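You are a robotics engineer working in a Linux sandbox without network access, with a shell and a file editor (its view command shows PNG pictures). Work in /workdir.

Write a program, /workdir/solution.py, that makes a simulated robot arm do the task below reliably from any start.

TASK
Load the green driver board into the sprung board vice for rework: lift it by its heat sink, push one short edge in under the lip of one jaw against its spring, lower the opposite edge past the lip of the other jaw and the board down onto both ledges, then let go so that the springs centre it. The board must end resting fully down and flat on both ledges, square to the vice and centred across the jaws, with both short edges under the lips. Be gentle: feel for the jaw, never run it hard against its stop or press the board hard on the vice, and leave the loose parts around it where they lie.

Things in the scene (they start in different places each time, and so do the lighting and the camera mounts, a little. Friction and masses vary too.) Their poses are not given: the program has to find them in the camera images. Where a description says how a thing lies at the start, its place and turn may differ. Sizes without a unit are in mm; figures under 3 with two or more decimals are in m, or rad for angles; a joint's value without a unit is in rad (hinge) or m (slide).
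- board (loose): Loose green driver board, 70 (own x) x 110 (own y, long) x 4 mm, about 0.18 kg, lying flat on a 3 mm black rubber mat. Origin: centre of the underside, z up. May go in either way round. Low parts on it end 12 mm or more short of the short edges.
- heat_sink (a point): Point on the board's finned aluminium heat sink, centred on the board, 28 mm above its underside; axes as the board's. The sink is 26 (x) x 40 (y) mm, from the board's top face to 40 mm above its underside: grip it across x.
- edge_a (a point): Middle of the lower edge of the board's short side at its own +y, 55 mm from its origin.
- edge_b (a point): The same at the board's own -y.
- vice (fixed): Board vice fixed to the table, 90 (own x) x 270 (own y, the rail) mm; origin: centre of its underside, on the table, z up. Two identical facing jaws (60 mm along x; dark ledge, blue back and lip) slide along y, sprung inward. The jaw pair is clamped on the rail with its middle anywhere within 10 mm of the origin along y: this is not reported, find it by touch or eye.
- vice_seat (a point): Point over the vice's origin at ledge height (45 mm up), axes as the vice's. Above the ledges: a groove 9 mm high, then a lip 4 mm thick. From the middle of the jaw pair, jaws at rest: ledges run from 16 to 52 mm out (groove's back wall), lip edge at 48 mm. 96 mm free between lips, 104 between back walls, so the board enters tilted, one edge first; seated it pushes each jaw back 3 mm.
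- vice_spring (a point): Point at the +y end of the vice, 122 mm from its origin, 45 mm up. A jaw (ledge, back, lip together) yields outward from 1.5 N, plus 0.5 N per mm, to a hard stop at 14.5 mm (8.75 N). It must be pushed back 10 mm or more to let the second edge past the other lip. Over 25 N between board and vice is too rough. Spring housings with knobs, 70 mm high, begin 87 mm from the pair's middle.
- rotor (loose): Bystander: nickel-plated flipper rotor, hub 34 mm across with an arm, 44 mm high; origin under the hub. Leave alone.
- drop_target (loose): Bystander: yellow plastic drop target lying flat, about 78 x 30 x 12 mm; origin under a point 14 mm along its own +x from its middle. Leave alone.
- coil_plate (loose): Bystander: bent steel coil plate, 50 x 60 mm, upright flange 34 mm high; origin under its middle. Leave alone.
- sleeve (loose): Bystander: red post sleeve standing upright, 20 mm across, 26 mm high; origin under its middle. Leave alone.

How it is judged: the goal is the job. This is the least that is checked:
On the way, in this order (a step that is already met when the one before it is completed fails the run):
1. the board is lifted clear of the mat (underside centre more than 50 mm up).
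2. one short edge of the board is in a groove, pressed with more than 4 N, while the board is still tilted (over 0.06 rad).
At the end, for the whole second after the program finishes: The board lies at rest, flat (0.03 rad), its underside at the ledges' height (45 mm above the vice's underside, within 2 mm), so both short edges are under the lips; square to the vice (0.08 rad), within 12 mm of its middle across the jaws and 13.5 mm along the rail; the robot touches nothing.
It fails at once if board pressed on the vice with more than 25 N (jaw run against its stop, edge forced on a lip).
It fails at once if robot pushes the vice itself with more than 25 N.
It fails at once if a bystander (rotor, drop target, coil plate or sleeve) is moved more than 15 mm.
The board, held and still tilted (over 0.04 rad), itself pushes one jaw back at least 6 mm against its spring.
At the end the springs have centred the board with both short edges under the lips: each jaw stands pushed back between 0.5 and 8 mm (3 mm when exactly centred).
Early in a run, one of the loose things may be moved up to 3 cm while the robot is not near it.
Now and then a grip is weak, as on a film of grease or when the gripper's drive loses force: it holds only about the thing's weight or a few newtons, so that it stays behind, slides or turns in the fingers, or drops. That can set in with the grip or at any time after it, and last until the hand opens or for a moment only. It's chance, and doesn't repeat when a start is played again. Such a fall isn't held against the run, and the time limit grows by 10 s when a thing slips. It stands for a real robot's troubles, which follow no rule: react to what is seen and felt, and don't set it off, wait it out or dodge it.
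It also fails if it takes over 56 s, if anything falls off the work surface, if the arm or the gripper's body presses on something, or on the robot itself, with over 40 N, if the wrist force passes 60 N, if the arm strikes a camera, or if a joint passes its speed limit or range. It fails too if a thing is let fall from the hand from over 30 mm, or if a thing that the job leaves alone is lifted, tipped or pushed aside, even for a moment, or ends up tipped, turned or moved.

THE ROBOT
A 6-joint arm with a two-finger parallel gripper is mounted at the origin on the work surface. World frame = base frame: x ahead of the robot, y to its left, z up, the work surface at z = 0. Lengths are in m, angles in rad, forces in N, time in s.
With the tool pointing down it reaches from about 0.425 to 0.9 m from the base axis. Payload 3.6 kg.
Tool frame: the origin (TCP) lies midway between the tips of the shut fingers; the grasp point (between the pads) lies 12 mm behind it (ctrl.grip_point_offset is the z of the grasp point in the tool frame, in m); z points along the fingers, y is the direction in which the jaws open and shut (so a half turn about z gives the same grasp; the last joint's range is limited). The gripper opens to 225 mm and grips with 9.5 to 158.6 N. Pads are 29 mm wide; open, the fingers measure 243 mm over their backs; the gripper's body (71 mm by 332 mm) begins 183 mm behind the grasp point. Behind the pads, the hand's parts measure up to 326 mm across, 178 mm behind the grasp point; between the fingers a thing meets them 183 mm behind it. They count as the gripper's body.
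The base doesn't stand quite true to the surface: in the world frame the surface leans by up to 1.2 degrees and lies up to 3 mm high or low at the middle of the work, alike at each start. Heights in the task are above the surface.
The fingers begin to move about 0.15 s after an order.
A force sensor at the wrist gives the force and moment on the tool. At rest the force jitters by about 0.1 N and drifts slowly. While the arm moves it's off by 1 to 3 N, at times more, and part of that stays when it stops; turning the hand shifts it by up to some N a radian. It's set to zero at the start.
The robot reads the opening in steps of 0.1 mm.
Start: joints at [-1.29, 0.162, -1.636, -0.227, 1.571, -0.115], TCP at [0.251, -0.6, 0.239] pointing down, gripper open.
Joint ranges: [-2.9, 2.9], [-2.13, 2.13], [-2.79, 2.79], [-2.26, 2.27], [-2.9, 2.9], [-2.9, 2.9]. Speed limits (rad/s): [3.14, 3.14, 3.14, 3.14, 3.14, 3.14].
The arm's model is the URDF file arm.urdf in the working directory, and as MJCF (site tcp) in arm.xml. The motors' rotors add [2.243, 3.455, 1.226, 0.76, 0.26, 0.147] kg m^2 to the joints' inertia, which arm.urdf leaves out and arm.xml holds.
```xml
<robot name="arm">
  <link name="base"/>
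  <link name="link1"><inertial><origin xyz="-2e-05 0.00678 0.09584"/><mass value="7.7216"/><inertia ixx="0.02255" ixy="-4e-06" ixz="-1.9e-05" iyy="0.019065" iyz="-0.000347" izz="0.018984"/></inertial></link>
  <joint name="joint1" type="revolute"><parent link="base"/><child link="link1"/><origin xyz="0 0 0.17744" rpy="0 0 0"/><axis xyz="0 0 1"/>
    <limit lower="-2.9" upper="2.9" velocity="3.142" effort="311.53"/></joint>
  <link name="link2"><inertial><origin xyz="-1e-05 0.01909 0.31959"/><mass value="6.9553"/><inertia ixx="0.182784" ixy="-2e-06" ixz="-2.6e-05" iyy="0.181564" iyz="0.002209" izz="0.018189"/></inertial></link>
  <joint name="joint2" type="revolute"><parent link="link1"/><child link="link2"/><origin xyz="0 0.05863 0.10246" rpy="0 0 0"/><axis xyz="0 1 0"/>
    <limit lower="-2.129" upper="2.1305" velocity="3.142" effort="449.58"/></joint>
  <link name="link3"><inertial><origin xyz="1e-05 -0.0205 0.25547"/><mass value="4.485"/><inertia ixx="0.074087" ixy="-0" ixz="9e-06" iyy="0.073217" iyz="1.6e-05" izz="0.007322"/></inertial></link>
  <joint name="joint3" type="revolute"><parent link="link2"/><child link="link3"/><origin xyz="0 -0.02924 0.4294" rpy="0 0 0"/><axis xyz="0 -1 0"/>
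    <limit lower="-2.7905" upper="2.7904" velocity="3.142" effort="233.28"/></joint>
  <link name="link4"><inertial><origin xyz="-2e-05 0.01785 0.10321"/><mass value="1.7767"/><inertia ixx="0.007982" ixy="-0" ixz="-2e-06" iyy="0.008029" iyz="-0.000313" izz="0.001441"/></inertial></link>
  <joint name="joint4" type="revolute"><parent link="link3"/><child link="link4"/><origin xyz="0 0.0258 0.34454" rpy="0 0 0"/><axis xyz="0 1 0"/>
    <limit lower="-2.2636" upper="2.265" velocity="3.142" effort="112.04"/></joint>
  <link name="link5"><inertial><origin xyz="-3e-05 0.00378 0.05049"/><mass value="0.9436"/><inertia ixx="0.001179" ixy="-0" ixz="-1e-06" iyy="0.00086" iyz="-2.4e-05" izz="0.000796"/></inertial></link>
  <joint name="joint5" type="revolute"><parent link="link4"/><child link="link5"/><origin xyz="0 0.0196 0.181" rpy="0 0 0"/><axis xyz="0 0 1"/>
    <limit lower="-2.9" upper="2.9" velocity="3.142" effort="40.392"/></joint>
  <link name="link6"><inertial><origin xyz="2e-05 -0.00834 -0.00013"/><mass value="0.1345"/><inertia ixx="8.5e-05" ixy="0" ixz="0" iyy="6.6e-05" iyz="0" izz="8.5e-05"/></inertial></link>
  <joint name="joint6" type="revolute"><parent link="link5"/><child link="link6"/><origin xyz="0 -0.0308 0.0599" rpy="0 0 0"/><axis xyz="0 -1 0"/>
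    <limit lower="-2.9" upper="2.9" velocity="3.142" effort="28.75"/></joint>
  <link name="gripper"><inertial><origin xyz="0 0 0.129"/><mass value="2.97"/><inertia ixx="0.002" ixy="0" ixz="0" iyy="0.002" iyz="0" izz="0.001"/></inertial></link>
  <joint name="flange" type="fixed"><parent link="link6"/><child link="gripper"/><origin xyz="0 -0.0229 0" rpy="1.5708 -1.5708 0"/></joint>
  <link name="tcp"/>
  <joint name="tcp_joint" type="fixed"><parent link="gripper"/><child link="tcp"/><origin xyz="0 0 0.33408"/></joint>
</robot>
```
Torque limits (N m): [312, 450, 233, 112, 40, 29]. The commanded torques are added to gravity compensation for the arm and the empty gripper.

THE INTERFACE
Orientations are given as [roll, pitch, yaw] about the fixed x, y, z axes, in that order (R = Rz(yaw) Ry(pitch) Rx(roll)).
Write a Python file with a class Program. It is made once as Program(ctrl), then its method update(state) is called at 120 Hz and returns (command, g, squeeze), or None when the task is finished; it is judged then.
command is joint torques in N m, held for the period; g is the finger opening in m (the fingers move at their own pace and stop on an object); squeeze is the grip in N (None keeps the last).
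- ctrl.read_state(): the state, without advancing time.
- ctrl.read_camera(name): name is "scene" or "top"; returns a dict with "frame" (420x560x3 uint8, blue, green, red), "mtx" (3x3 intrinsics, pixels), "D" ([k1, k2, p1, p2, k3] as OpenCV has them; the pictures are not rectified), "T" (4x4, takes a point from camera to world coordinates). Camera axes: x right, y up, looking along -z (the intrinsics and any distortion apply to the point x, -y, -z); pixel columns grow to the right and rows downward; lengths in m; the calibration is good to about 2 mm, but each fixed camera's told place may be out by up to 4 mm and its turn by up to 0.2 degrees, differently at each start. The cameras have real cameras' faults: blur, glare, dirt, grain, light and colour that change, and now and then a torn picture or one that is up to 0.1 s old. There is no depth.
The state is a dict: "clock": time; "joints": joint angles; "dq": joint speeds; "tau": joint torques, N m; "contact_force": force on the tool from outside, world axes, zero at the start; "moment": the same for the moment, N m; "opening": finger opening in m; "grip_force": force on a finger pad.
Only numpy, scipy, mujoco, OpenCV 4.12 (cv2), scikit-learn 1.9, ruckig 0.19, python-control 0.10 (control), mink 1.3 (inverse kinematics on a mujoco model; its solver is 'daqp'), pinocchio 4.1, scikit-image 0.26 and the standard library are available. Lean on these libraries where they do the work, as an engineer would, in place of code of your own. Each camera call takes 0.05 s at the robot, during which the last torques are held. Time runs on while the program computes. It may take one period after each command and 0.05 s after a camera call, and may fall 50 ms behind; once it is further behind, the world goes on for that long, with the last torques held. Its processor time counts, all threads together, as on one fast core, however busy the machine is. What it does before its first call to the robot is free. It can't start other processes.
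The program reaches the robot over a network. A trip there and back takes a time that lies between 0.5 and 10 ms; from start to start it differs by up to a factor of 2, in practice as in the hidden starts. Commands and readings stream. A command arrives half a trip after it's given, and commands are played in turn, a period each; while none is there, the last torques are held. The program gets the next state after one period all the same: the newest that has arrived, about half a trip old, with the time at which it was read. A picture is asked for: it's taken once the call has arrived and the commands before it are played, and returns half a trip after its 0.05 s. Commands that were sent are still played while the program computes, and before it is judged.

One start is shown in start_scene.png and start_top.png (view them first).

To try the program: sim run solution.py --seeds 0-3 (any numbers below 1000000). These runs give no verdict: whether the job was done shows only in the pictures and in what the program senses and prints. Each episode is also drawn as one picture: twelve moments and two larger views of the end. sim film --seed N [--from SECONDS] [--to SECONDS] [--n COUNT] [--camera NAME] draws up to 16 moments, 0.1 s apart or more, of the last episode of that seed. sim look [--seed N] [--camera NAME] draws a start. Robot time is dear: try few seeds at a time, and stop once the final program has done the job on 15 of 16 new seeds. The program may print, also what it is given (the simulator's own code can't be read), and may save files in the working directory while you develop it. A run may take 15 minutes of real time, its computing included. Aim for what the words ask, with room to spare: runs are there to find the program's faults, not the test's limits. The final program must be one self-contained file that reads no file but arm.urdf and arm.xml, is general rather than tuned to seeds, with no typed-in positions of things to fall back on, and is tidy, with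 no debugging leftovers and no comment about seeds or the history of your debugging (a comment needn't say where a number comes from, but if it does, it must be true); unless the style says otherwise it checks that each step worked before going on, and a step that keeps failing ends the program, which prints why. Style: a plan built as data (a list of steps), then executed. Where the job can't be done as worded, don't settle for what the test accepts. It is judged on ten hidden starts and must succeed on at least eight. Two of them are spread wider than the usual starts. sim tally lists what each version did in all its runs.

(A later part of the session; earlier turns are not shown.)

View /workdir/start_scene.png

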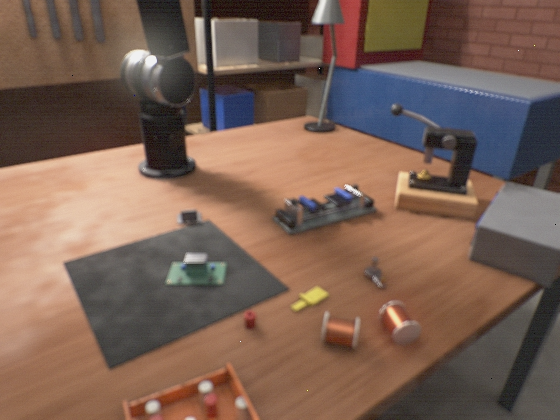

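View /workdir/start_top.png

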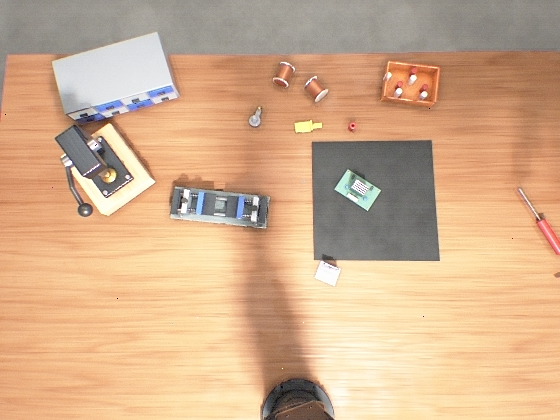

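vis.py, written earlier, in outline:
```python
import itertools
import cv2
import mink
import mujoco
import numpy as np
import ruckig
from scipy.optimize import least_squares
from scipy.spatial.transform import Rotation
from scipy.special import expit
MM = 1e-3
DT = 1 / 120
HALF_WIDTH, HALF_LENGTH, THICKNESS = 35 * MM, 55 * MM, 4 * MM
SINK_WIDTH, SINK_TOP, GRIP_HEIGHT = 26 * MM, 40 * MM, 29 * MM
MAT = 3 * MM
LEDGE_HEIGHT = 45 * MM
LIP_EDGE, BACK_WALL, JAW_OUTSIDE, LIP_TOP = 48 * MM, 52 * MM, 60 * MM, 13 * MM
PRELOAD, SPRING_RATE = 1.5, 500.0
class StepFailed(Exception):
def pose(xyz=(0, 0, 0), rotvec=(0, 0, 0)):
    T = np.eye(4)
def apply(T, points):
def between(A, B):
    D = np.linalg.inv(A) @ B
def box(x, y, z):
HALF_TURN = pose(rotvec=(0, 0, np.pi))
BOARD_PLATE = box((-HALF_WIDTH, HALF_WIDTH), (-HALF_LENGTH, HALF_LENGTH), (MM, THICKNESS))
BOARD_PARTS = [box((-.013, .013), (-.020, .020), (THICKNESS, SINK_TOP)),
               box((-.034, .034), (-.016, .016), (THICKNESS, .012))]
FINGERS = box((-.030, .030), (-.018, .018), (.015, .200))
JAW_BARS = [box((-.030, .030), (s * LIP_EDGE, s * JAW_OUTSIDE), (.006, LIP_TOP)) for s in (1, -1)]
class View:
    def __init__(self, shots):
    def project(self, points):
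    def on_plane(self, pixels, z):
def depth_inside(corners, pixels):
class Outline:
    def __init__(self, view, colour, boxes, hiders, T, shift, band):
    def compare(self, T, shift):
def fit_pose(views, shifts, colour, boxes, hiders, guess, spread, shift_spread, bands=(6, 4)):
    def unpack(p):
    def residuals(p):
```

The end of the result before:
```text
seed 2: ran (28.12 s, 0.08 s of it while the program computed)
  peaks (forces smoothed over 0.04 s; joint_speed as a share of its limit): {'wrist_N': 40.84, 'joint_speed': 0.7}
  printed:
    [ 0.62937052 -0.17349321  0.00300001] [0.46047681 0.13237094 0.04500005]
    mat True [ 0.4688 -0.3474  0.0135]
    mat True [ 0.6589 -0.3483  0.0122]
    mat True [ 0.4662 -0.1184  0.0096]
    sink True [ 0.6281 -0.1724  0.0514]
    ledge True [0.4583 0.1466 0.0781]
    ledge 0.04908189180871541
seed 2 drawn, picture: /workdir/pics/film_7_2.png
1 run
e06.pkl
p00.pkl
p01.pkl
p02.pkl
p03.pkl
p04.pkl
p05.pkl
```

```bash
cd /workdir; python -c "import matplotlib" ; cat > pl.py <<'E'
import pickle,sys,numpy as np,cv2
from vis import *
exec(open('arm.py').read())
def load(f):
    log,pics=pickle.load(open(f,'rb'))[:2]; sv=Servo()
    D={k:np.array([l[k] for l in log]) for k in log[0]}
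    D['T']=np.array([sv.tool_pose(q) for q in D['joints']]); D['Tr']=np.array([sv.tool_pose(q) for q in D['ref']])
    return D,pics
def plot(t,panels,tags,out='a.png',W=1800,H=230):
    im=np.full((H*len(panels),W,3),255,np.uint8); cols=[(0,0,220),(0,150,0),(220,0,0),(0,160,200),(200,0,200),(0,0,0)]
    X=60+(t-t[0])/(t[-1]-t[0])*(W-70)
    for i,(n,y,*lim) in enumerate(panels):
        y=y.reshape(len(t),-1); lo,hi=lim if lim else (y.min(),y.max()+1e-9); Y=lambda v:(i+1)*H-10-(np.clip(v,lo,hi)-lo)/(hi-lo)*(H-25)
        for v in np.linspace(lo,hi,5):
            cv2.line(im,(60,int(Y(v))),(W,int(Y(v))),(215,)*3); cv2.putText(im,'%.3g'%v,(2,int(Y(v))+4),0,.4,(0,0,0))
        for k in range(y.shape[1]): cv2.polylines(im,[np.c_[X,Y(y[:,k])].astype(np.int32)],False,cols[k],1,cv2.LINE_AA)
        cv2.putText(im,n,(70,i*H+28),0,.5,(0,0,0))
    j=0
    for k in range(len(t)):
        if k==0 or tags[k]!=tags[k-1]:
            cv2.line(im,(int(X[k]),0),(int(X[k]),len(im)),(170,)*3); cv2.putText(im,'%s %.1f'%(tags[k],t[k]),(int(X[k])+2,H+40+14*(j%4)),0,.4,(0,0,0)); j+=1
    cv2.imwrite(out,im)
if __name__=='__main__':
    D,p=load(sys.argv[1]); a,b=(float(sys.argv[2]),float(sys.argv[3])) if len(sys.argv)>2 else (0,99)
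    m=(D['clock']>a)&(D['clock']<b); D={k:v[m] for k,v in D.items()}
    P=D['T'][:,:3,3]*1e3
    plot(D['clock'],[('F',D['contact_force'],-12,12),('M',D['moment']),('err mm',P-D['Tr'][:,:3,3]*1e3,-2,2),('pos',P-P[-1]),('u',D['u']),('open,grip',np.c_[D['opening']*1e3,D['grip_force']],0,100)],D['tag'],sys.argv[4] if len(sys.argv)>4 else 'a.png')
E
python pl.py data/e06.pkl; python pl.py data/e06.pkl 17 29 b.png
```

View /workdir/a.png

View /workdir/b.png

View /workdir/pics/film_7_2.png

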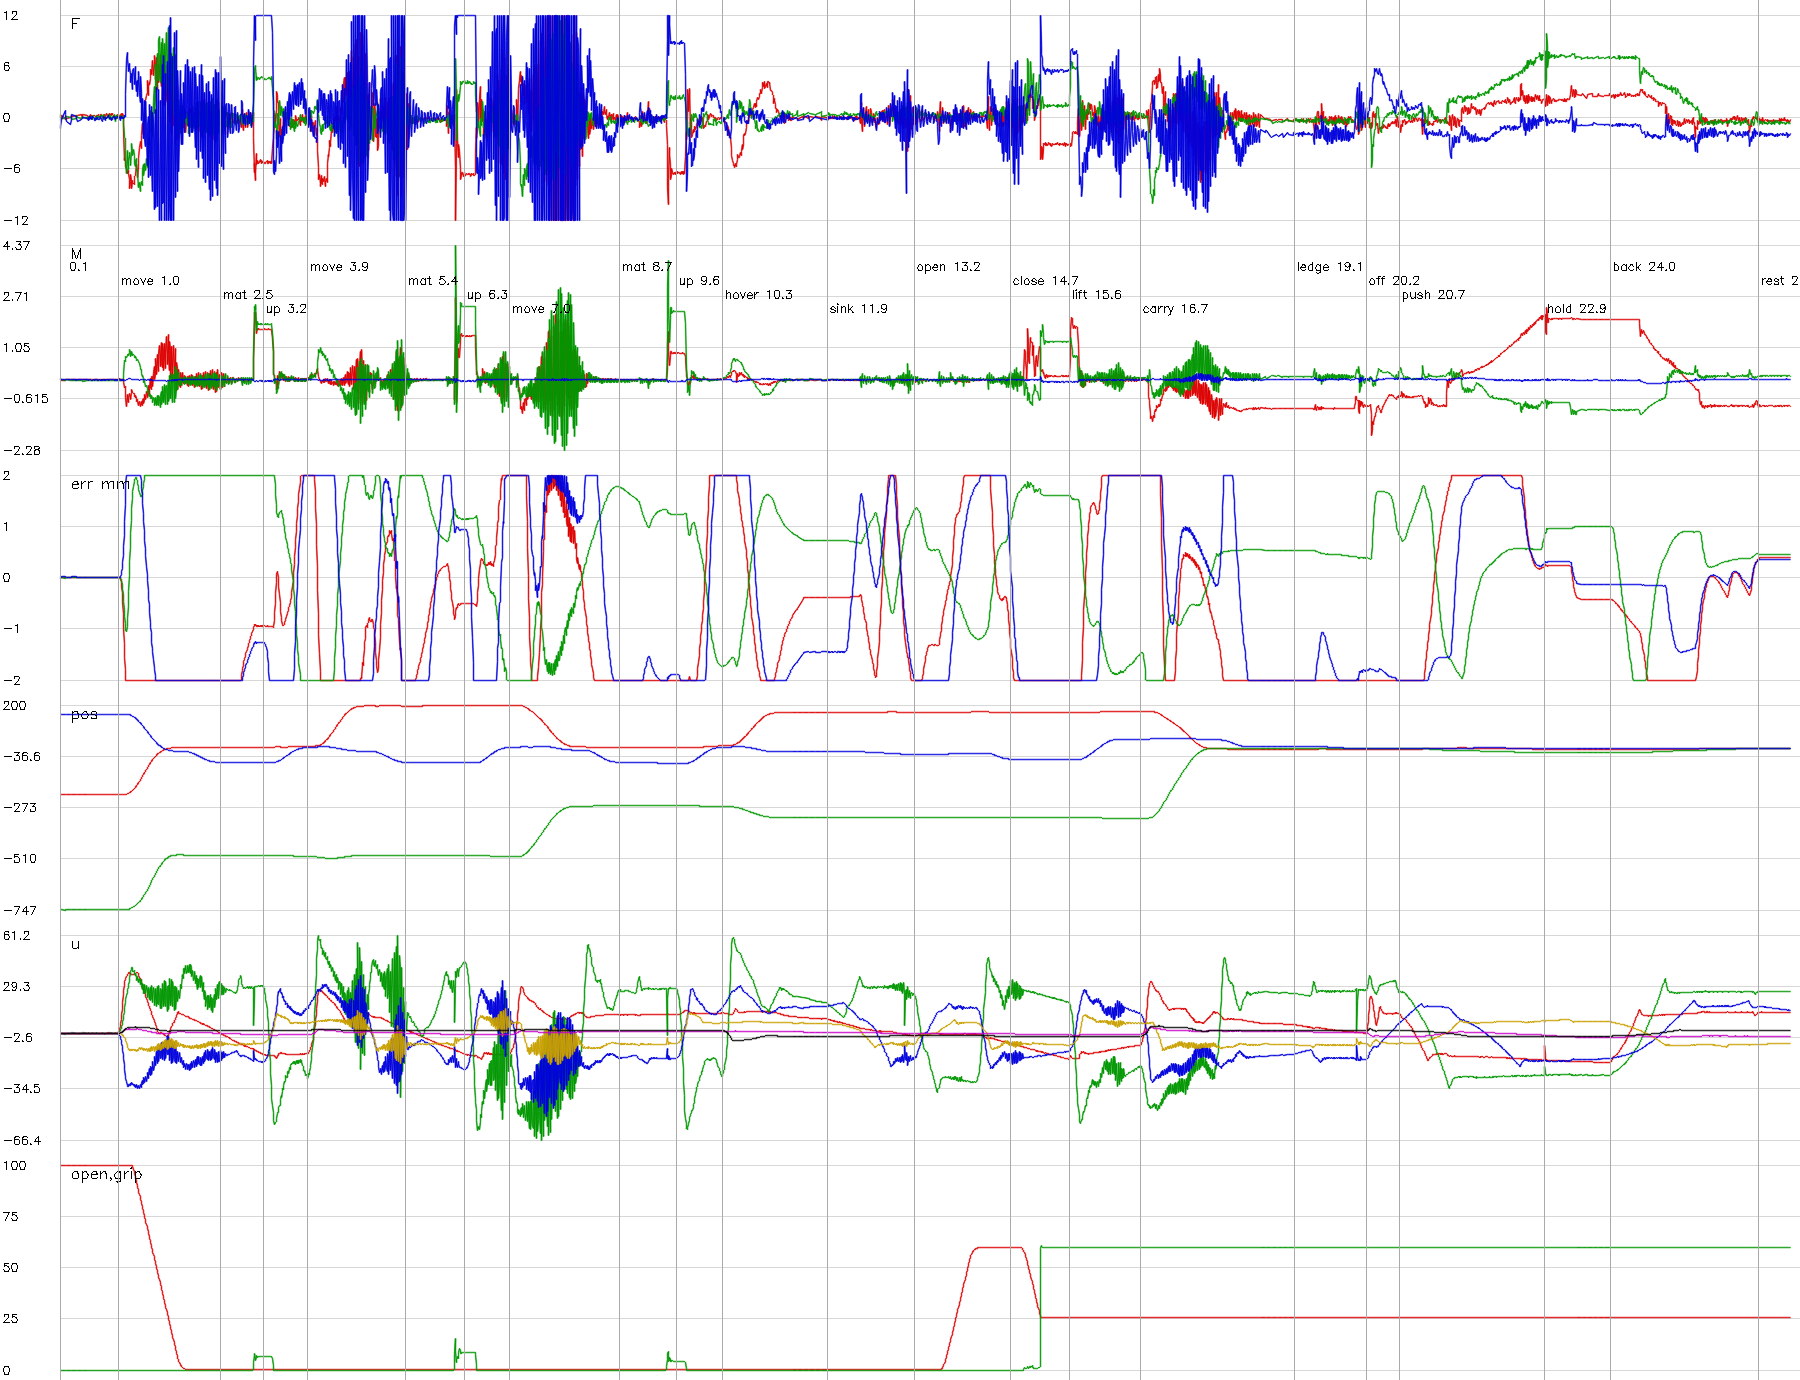

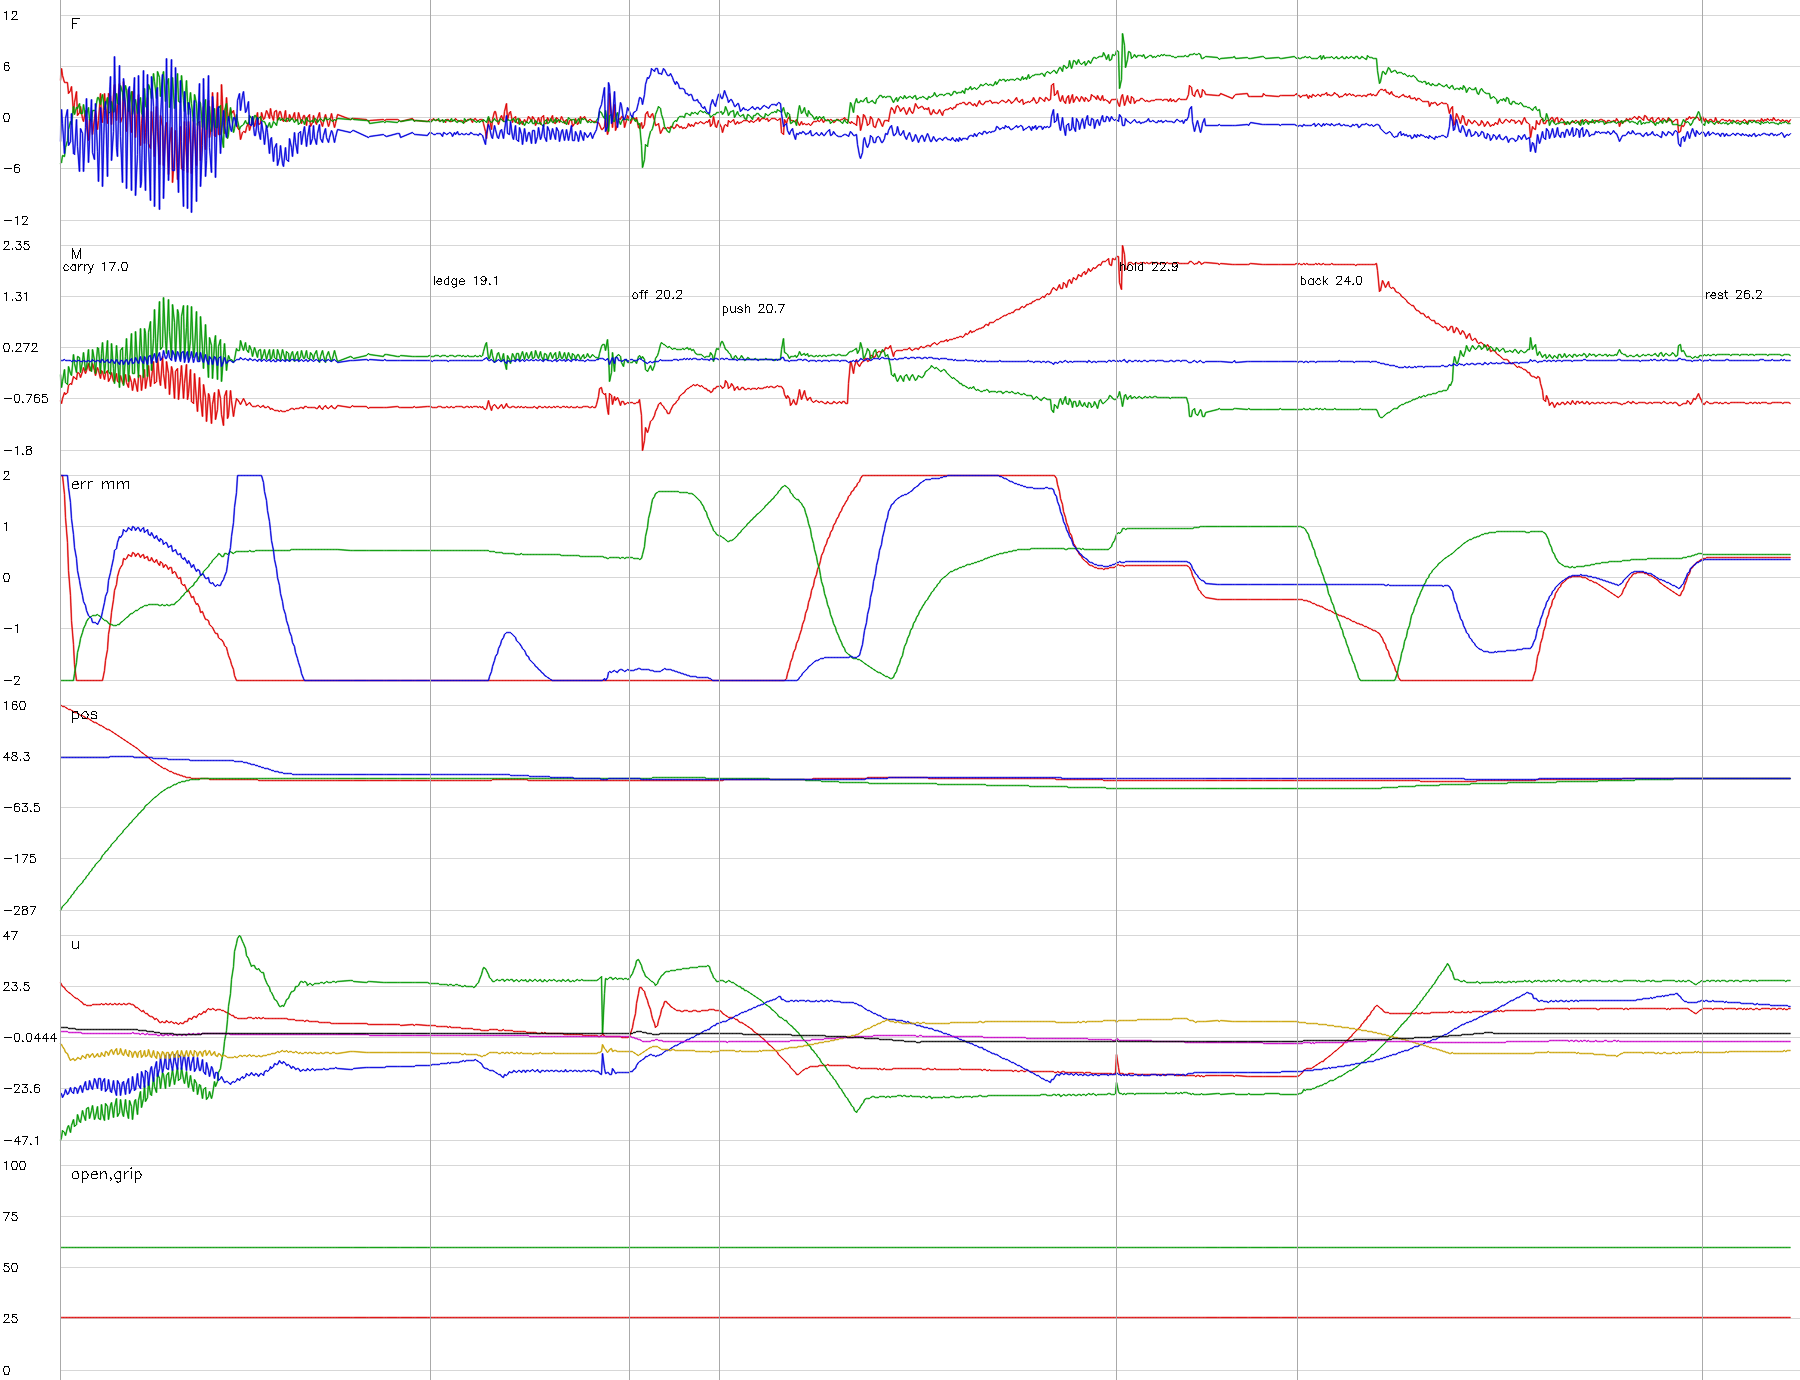

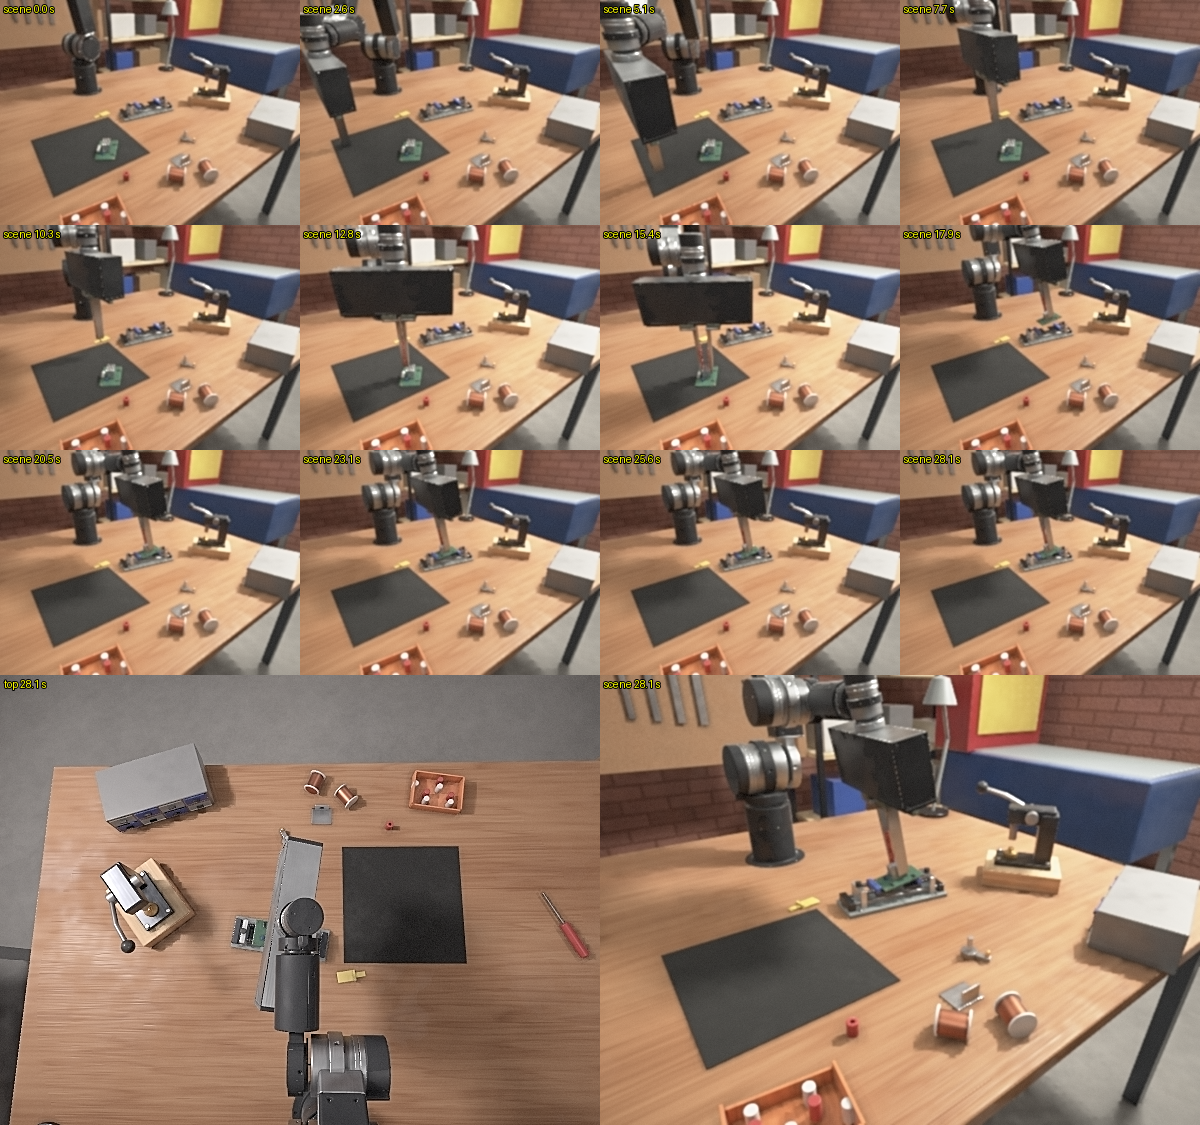

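```bash
cd /workdir; cat > id.py <<'E'
from pl import *
from scipy.ndimage import gaussian_filter1d as gf
D,p=load(sys.argv[1]); sv=Servo(); t=D['clock']
print(np.unique(np.diff(t).round(4),return_counts=True))
mg=mujoco.MjModel.from_xml_path('arm.xml'); dg=mujoco.MjData(mg)
dq=gf(D['dq'],4,axis=0); ddq=np.gradient(dq,axis=0)/DT; u=gf(D['u'],4,axis=0)
R=[];G=[]
for k in range(len(t)):
    d=sv.data; d.qpos[:]=D['joints'][k]; d.qvel[:]=dq[k]; mujoco.mj_forward(sv.model,d); x=np.zeros(6); mujoco.mj_mulM(sv.model,d,x,ddq[k]); R.append(u[max(k-2,0)]-x-d.qfrc_bias)
    dg.qpos[:]=d.qpos; mujoco.mj_forward(mg,dg); G.append(dg.qfrc_bias.copy())
R=np.array(R);G=np.array(G); M=np.zeros((6,6)); mujoco.mj_fullM(sv.model,M,d.qM) if hasattr(d,'qM') else 0; print(M.round(2))
im=np.full((900,1800,3),255,np.uint8)
for j in range(6):
    m=abs(dq[:,j])>.01; s=np.sign(dq[m,j]); A=np.c_[s,dq[m,j],s*0+1]
    c=np.linalg.lstsq(A,R[m,j],rcond=None)[0]; print(j,c.round(2),(A@c-R[m,j]).std().round(2), end=' | ')
    A=np.c_[s,dq[m,j],s*0+1,s*abs(G[m,j])];c=np.linalg.lstsq(A,R[m,j],rcond=None)[0]; print(c.round(3),(A@c-R[m,j]).std().round(2),G[:,j].min().round(),G[:,j].max().round())
    x=np.arcsinh(dq[:,j]/.005)/6.5; y=R[:,j]/abs(R[:,j]).max()
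    ox,oy=300+600*(j%3),225+450*(j//3)
    cv2.line(im,(ox-300,oy),(ox+300,oy),(200,)*3);cv2.line(im,(ox,oy-225),(ox,oy+225),(200,)*3);cv2.putText(im,'j%d %.1f'%(j+1,abs(R[:,j]).max()),(ox-280,oy-200),0,.6,(0,0,0))
    for a,b in zip(x,y): cv2.circle(im,(int(ox+a*290),int(oy-b*215)),1,(160,0,0))
cv2.imwrite('a.png',im)
m=(t>float(sys.argv[2]))&(t<float(sys.argv[3])); h=lambda y:(y-gf(y,4,axis=0))[m]
plot(t[m],[('dq',h(D['dq'])),('dq fd',h(np.gradient(D['joints'],t,axis=0))),('u',h(D['u'])),('tau',h(D['tau'])),('F',D['contact_force'][m]),('tau-G',(D['tau']-G)[m])],D['tag'][m],'b.png')
E
python id.py data/e06.pkl 7 8
```

View /workdir/a.png

View /workdir/b.png

```text
(array([0.0083, 0.0084, 0.0666, 0.0667, 0.075 ]), array([2005, 1001,    4,   10,   10]))
Traceback (most recent call last):
  File "/workdir/id.py", line 11, in <module>
    R=np.array(R);G=np.array(G); M=np.zeros((6,6)); mujoco.mj_fullM(sv.model,M,d.qM) if hasattr(d,'qM') else 0; print(M.round(2))
                                                    ~~~~~~~~~~~~~~~^^^^^^^^^^^^^^^^^
TypeError: mj_fullM(): incompatible function arguments. The following argument types are supported:
    1. (m: mujoco._structs.MjModel, d: mujoco._structs.MjData, dst: typing.Annotated[numpy.typing.NDArray[numpy.float64], "[m, n]", "flags.writeable", "flags.c_contiguous"]) -> None

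Invoked with: <mujoco._structs.MjModel object at 0x7f4ff51136f0>, array([[0., 0., 0., 0., 0., 0.],
       [0., 0., 0., 0., 0., 0.],
       [0., 0., 0., 0., 0., 0.],
       [0., 0., 0., 0., 0., 0.],
       [0., 0., 0., 0., 0., 0.],
       [0., 0., 0., 0., 0., 0.]]), array([ 3.52257012e+00,  5.88231132e+00, -2.16930998e-01,  3.43535411e+00,
       -9.17368366e-01, -2.02176040e-01,  1.11637327e+00, -7.52173971e-01,
        5.14524343e-01,  5.59907121e-02,  3.62237023e-01, -2.59143216e-02,
        4.97908032e-02, -4.89882191e-02,  2.43564519e-01,  1.48066002e-01,
       -4.58813955e-07,  2.10366134e-04, -2.06242852e-04,  2.13417576e-04,
       -1.04876564e-03])
```

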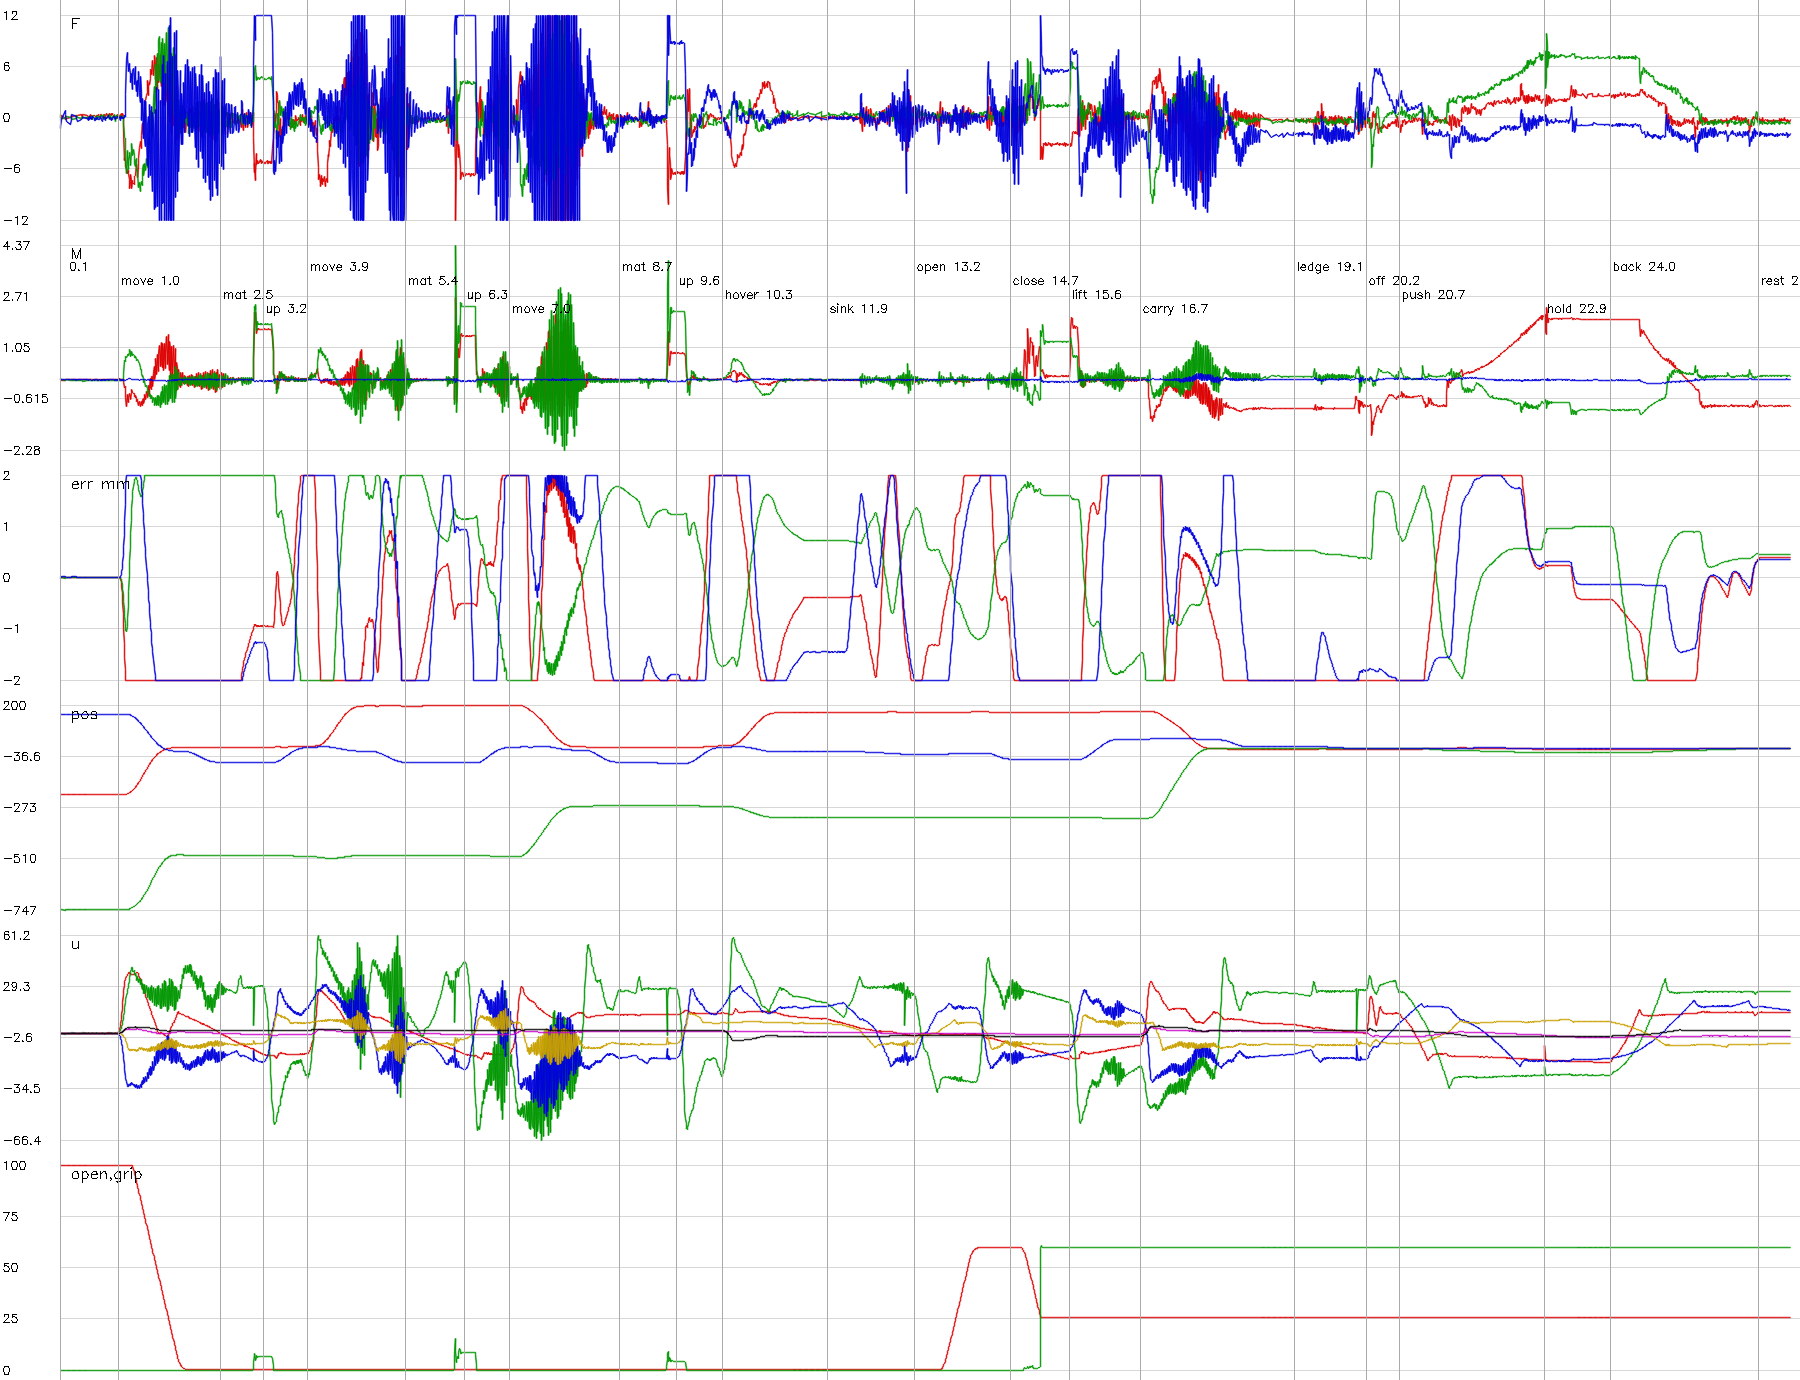

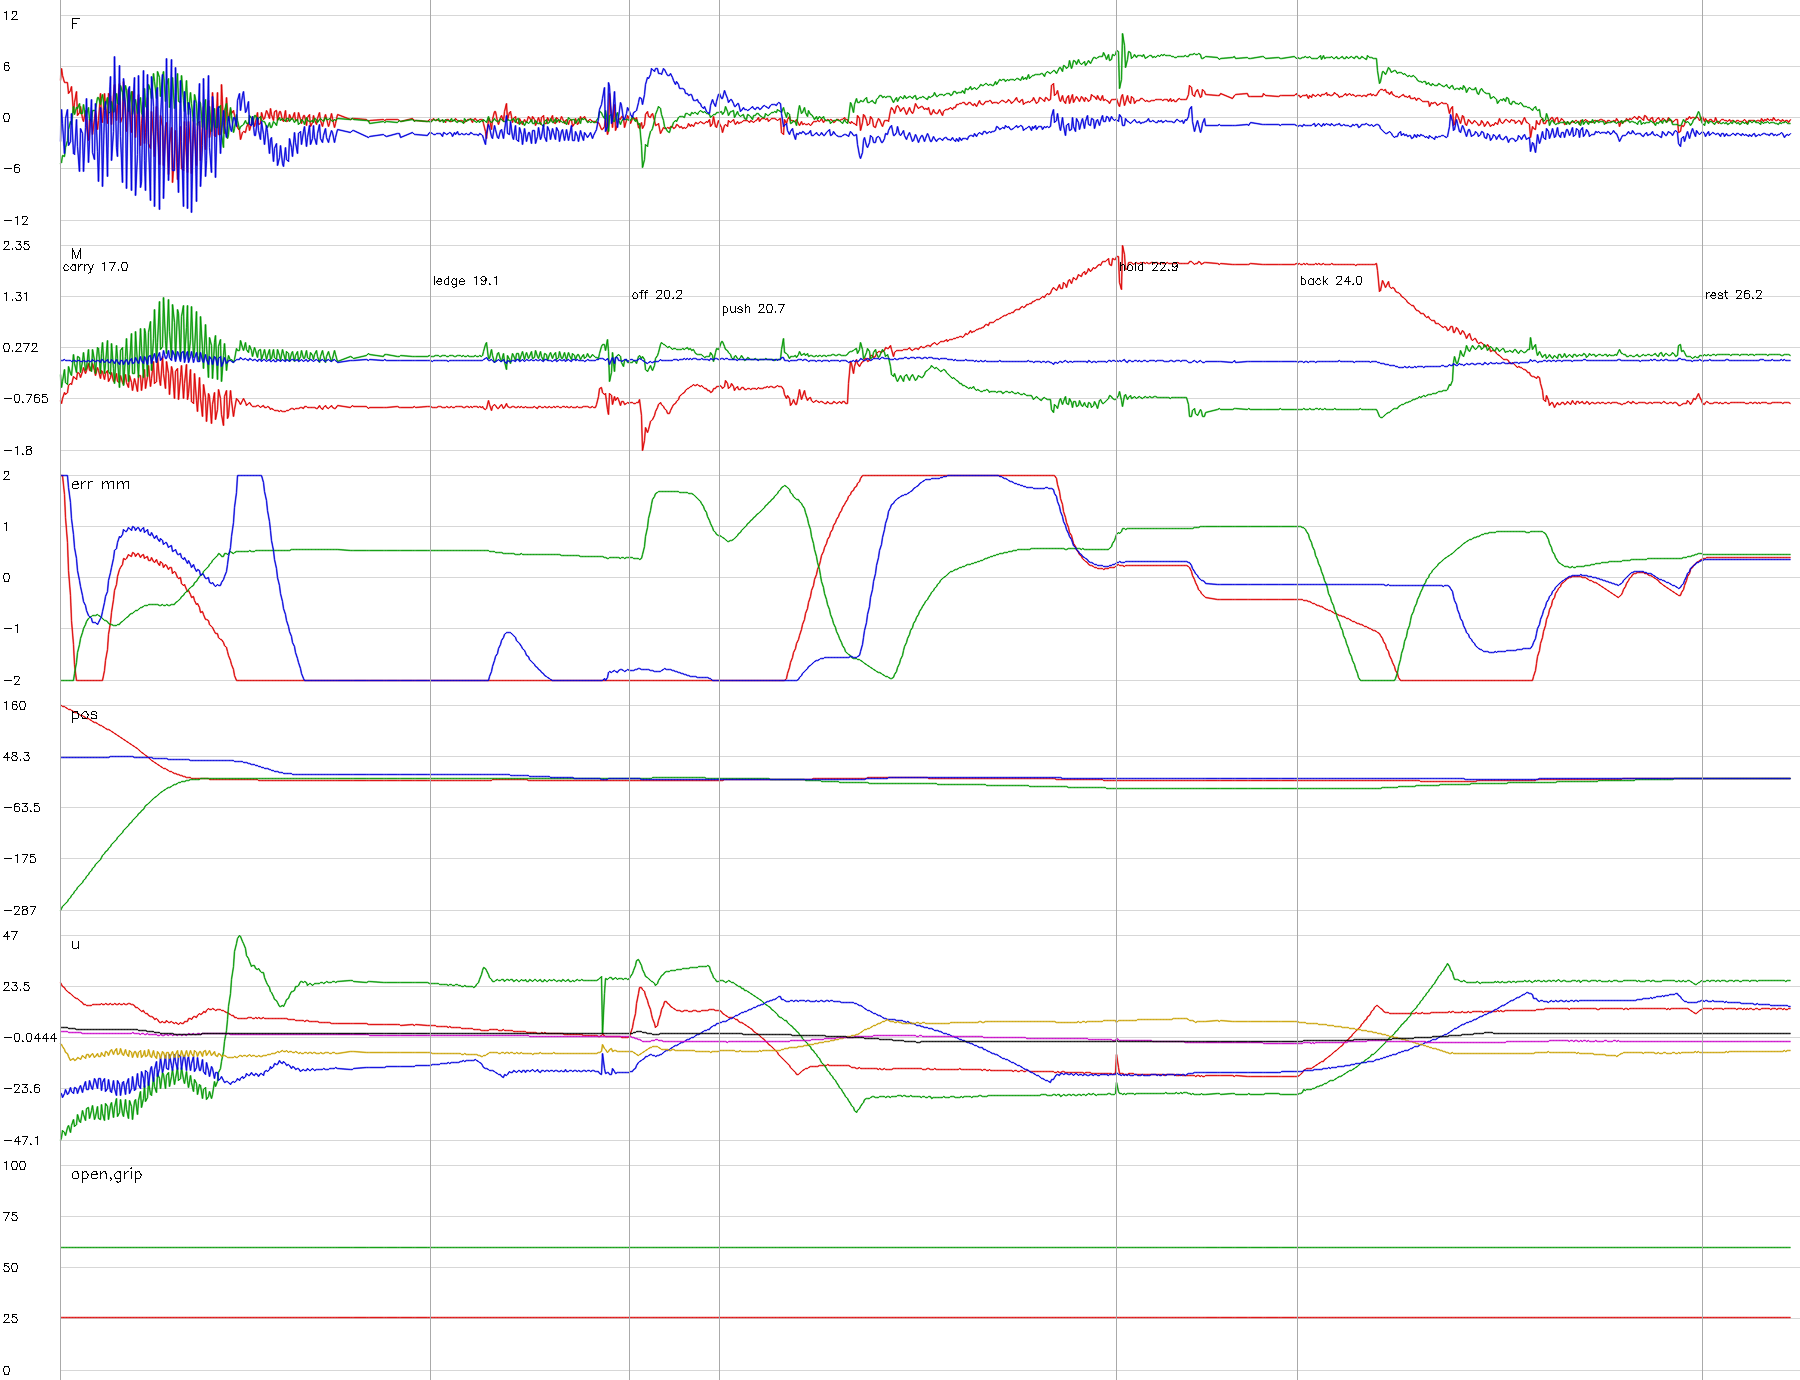

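```bash
cd /workdir; sed -i "s/mujoco.mj_fullM(sv.model,M,d.qM) if hasattr(d,'qM') else 0/mujoco.mj_fullM(sv.model,d,M)/" id.py; python id.py data/e06.pkl 7 8 && python -c "
import cv2,numpy as np
cv2.imwrite('a.png',cv2.resize(np.vstack([cv2.imread('a.png'),cv2.imread('b.png')]),None,fx=.8,fy=.8,interpolation=cv2.INTER_AREA))"
```

View /workdir/a.png

```text
(array([0.0083, 0.0084, 0.0666, 0.0667, 0.075 ]), array([2005, 1001,    4,   10,   10]))
[[ 3.52 -0.22 -0.2   0.06  0.24 -0.  ]
 [-0.22  5.88 -0.92  0.51 -0.05  0.  ]
 [-0.2  -0.92  3.44 -0.75  0.05 -0.  ]
 [ 0.06  0.51 -0.75  1.12 -0.03  0.  ]
 [ 0.24 -0.05  0.05 -0.03  0.36 -0.  ]
 [-0.    0.   -0.    0.   -0.    0.15]]
0 [13.52  8.45 -1.06] 0.98 | [13.519  8.451 -1.063  0.   ] 0.98 0.0 0.0
1 [26.33 13.05 -0.06] 3.02 | [25.211 12.794 -0.076  0.026] 3.0 -72.0 -26.0
2 [15.53  8.93  0.17] 1.42 | [19.405  9.315  0.189 -0.118] 1.38 26.0 41.0
3 [ 6.5  3.6 -0.1] 0.65 | [-36.736   3.937  -0.174   3.818] 0.6 -11.0 -11.0
4 [ 1.29  4.29 -0.41] 0.48 | [ 1.562  3.934 -0.428 -0.267] 0.47 -0.0 1.0
5 [1.78 0.88 0.02] 0.16 | [1.76500e+00 8.84000e-01 2.60000e-02 3.53201e+03] 0.16 -0.0 0.0
```

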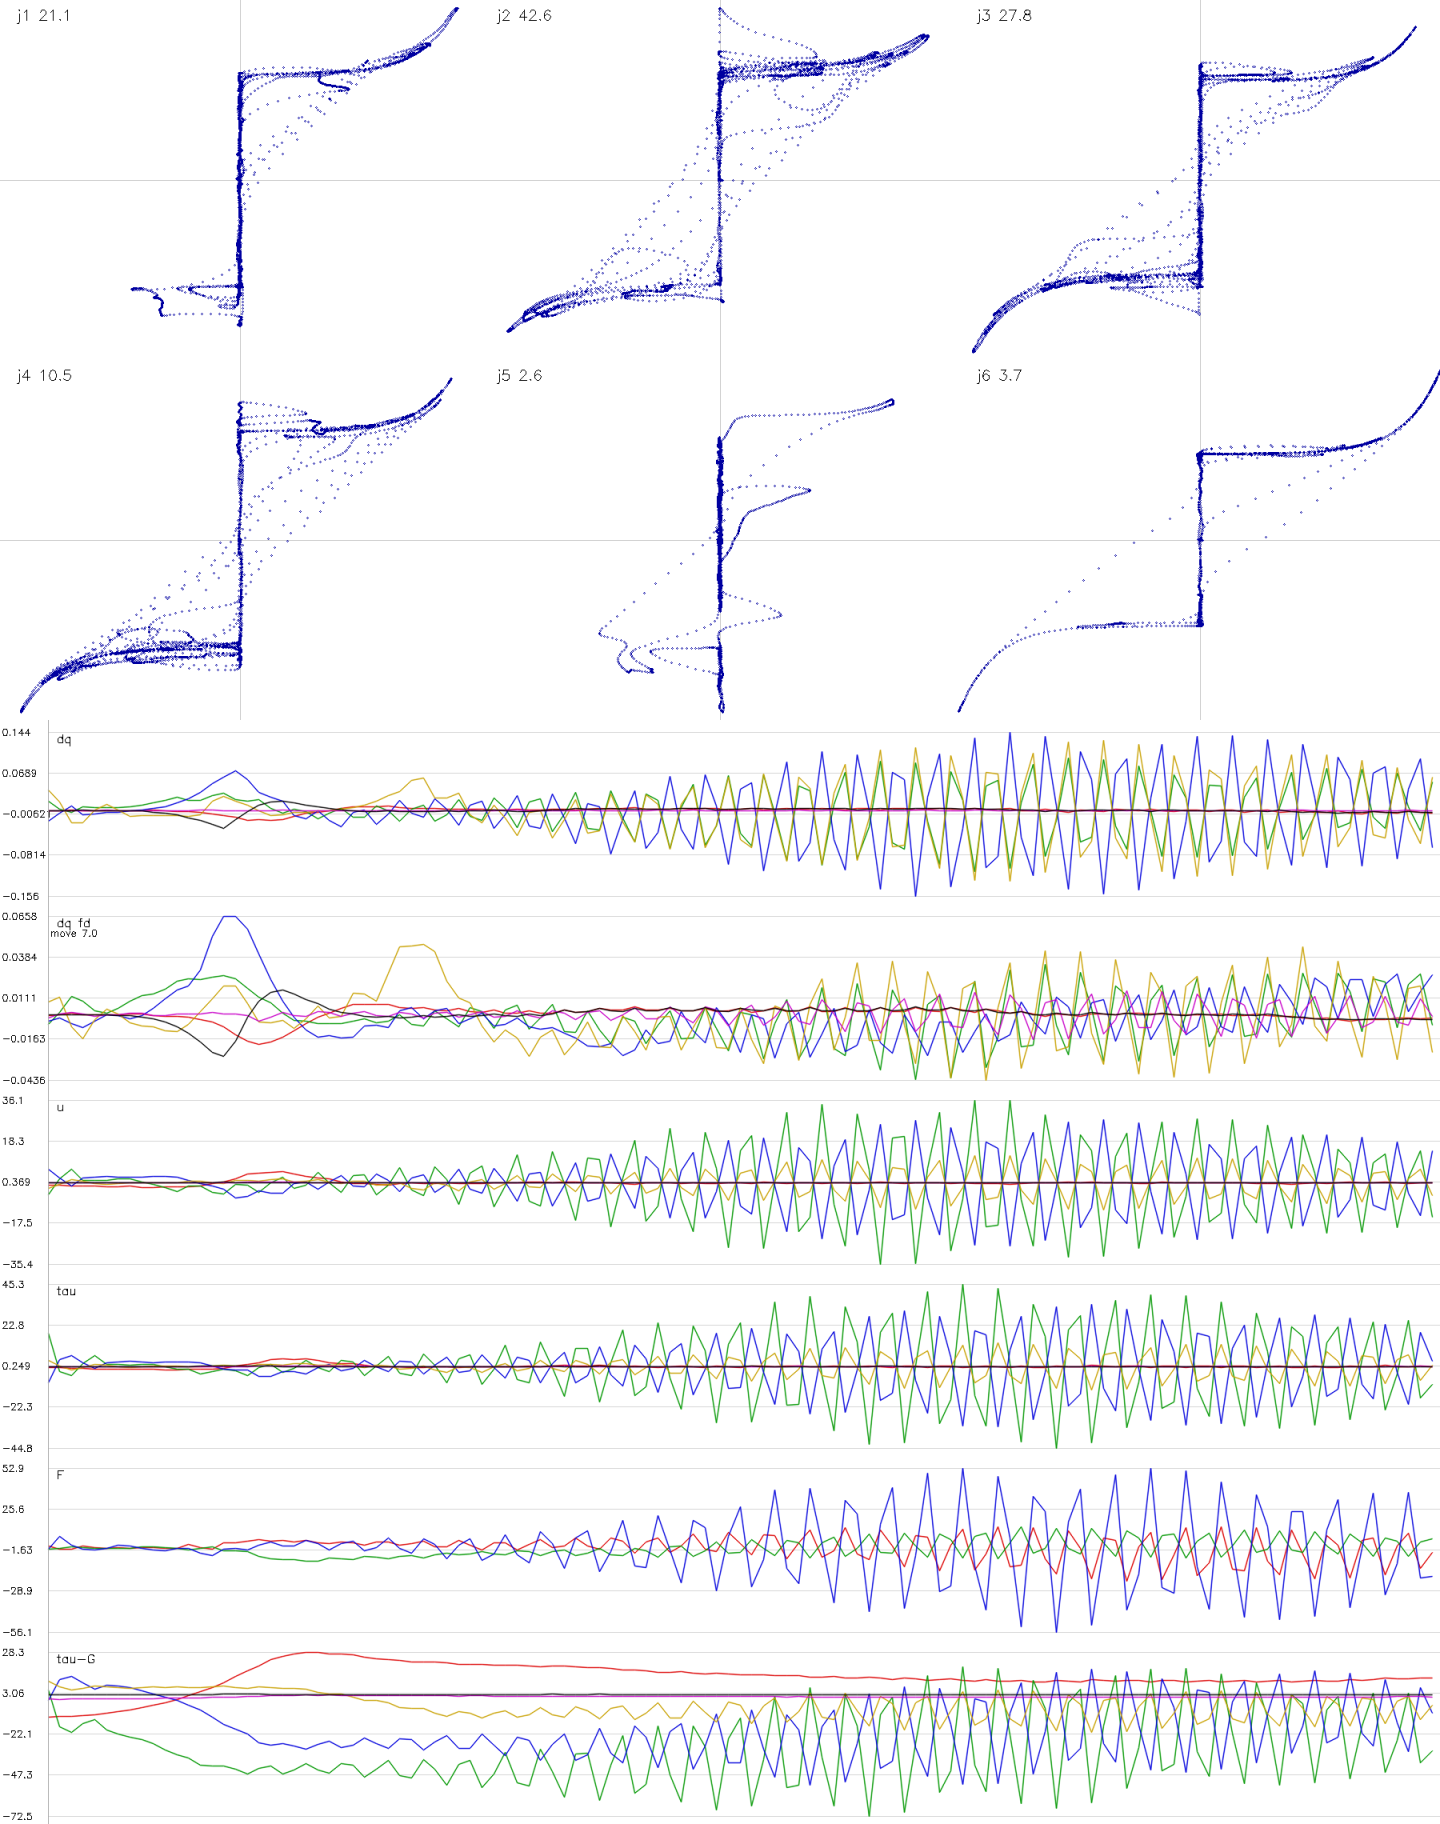

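```bash
cd /workdir; cat > id2.py <<'E'
from pl import *
from scipy.ndimage import gaussian_filter1d as gf
D,p=load('data/e06.pkl'); t=D['clock']
m=(t>7.45)&(t<7.95); w=np.hanning(m.sum())[:,None]
F=lambda y:np.fft.rfft((y-gf(y,3,axis=0))[m]*w,1200,axis=0)
Q,V,U,TA=F(D['joints']),F(D['dq']),F(D['u']),F(D['tau']); k=abs(V[:,2]).argmax(); f=k/10; print(f)
J=np.array([2.243,3.455,1.226,.76,.26,.147])
for ff in (f,f-120):
  s=2j*np.pi*ff
  print('q/θ',np.round(Q[k]/(V[k]/s),2)); print('K',np.round((TA[k]-J*s*V[k])/(V[k]/s-Q[k]),0))
print('tau/u',np.round(abs(TA[k]/U[k]),2),np.round(np.angle(TA[k]/U[k]),2))
# quasi-static: link torque vs deflection
m=(t>1.0)&(t<3.9)
for j in range(6):
  d=(np.cumsum(D['dq'][m,j])-D['dq'][m,j]/2)*DT-(D['joints'][m,j]-D['joints'][m,j][0]); print(j,np.round(d[::25]*1e3,2))
print(np.round(D['dq'][t<1].std(0),5),D['joints'][t<1].std(0))
E
python id2.py
```

```text
37.7
q/θ [-6.500e-01+6.300e-01j -6.500e-01-2.200e-01j -1.100e-01-2.300e-01j
 -5.100e-01-4.400e-01j -1.426e+02+7.066e+01j  1.300e-01+5.000e-02j]
K [ 1.06112e+05+17739.j  1.78628e+05 -8921.j  1.05465e+05 -5019.j
  4.05750e+04 -3571.j -9.60000e+01   +29.j  9.54100e+03 -2255.j]
q/θ [ 1.420e+00-1.3600e+00j  1.410e+00+4.9000e-01j  2.400e-01+4.9000e-01j
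  1.110e+00+9.7000e-01j  3.113e+02-1.5425e+02j -2.800e-01-1.2000e-01j]
K [-4.16440e+04-3.30413e+05j -6.38736e+05+8.98970e+05j
  2.27250e+05+9.46790e+04j  9.30000e+03+1.65793e+05j
 -3.59000e+02-1.02000e+02j  3.09260e+04+1.43000e+03j]
tau/u [15.11  1.28  1.19  1.07  1.67  1.84] [1.48 1.75 1.94 2.1  2.56 0.01]
0 [-0.   -0.46 -1.78 -2.69 -2.71 -2.66 -2.64 -2.62 -2.63 -2.62 -2.64 -2.65
 -2.6  -2.6 ]
1 [-0.    0.03 -0.09 -0.19 -0.31 -0.14 -0.6  -0.71 -0.66 -0.71 -0.64 -0.65
 -0.38 -0.07]
2 [-0.    0.4   1.76  2.83  3.11  2.99  3.29  3.42  3.35  3.37  3.34  3.3
  3.18  2.82]
3 [0.   0.29 1.1  1.8  1.86 2.16 2.41 2.61 2.69 2.69 2.73 2.72 2.4  2.02]
4 [-0.    0.12 -0.05 -0.16 -0.04  0.01  0.01  0.01  0.   -0.   -0.02  0.
 -0.01  0.  ]
5 [-0.01 -0.43 -2.06 -3.69 -4.18 -4.16 -4.18 -4.16 -4.14 -4.12 -4.1  -4.13
 -4.1  -4.13]
[0.00052 0.00059 0.00054 0.0005  0.00055 0.00055] [1.40504261e-06 3.76086142e-06 4.16481828e-06 3.74467400e-06
 1.44088261e-06 1.55142063e-06]
```

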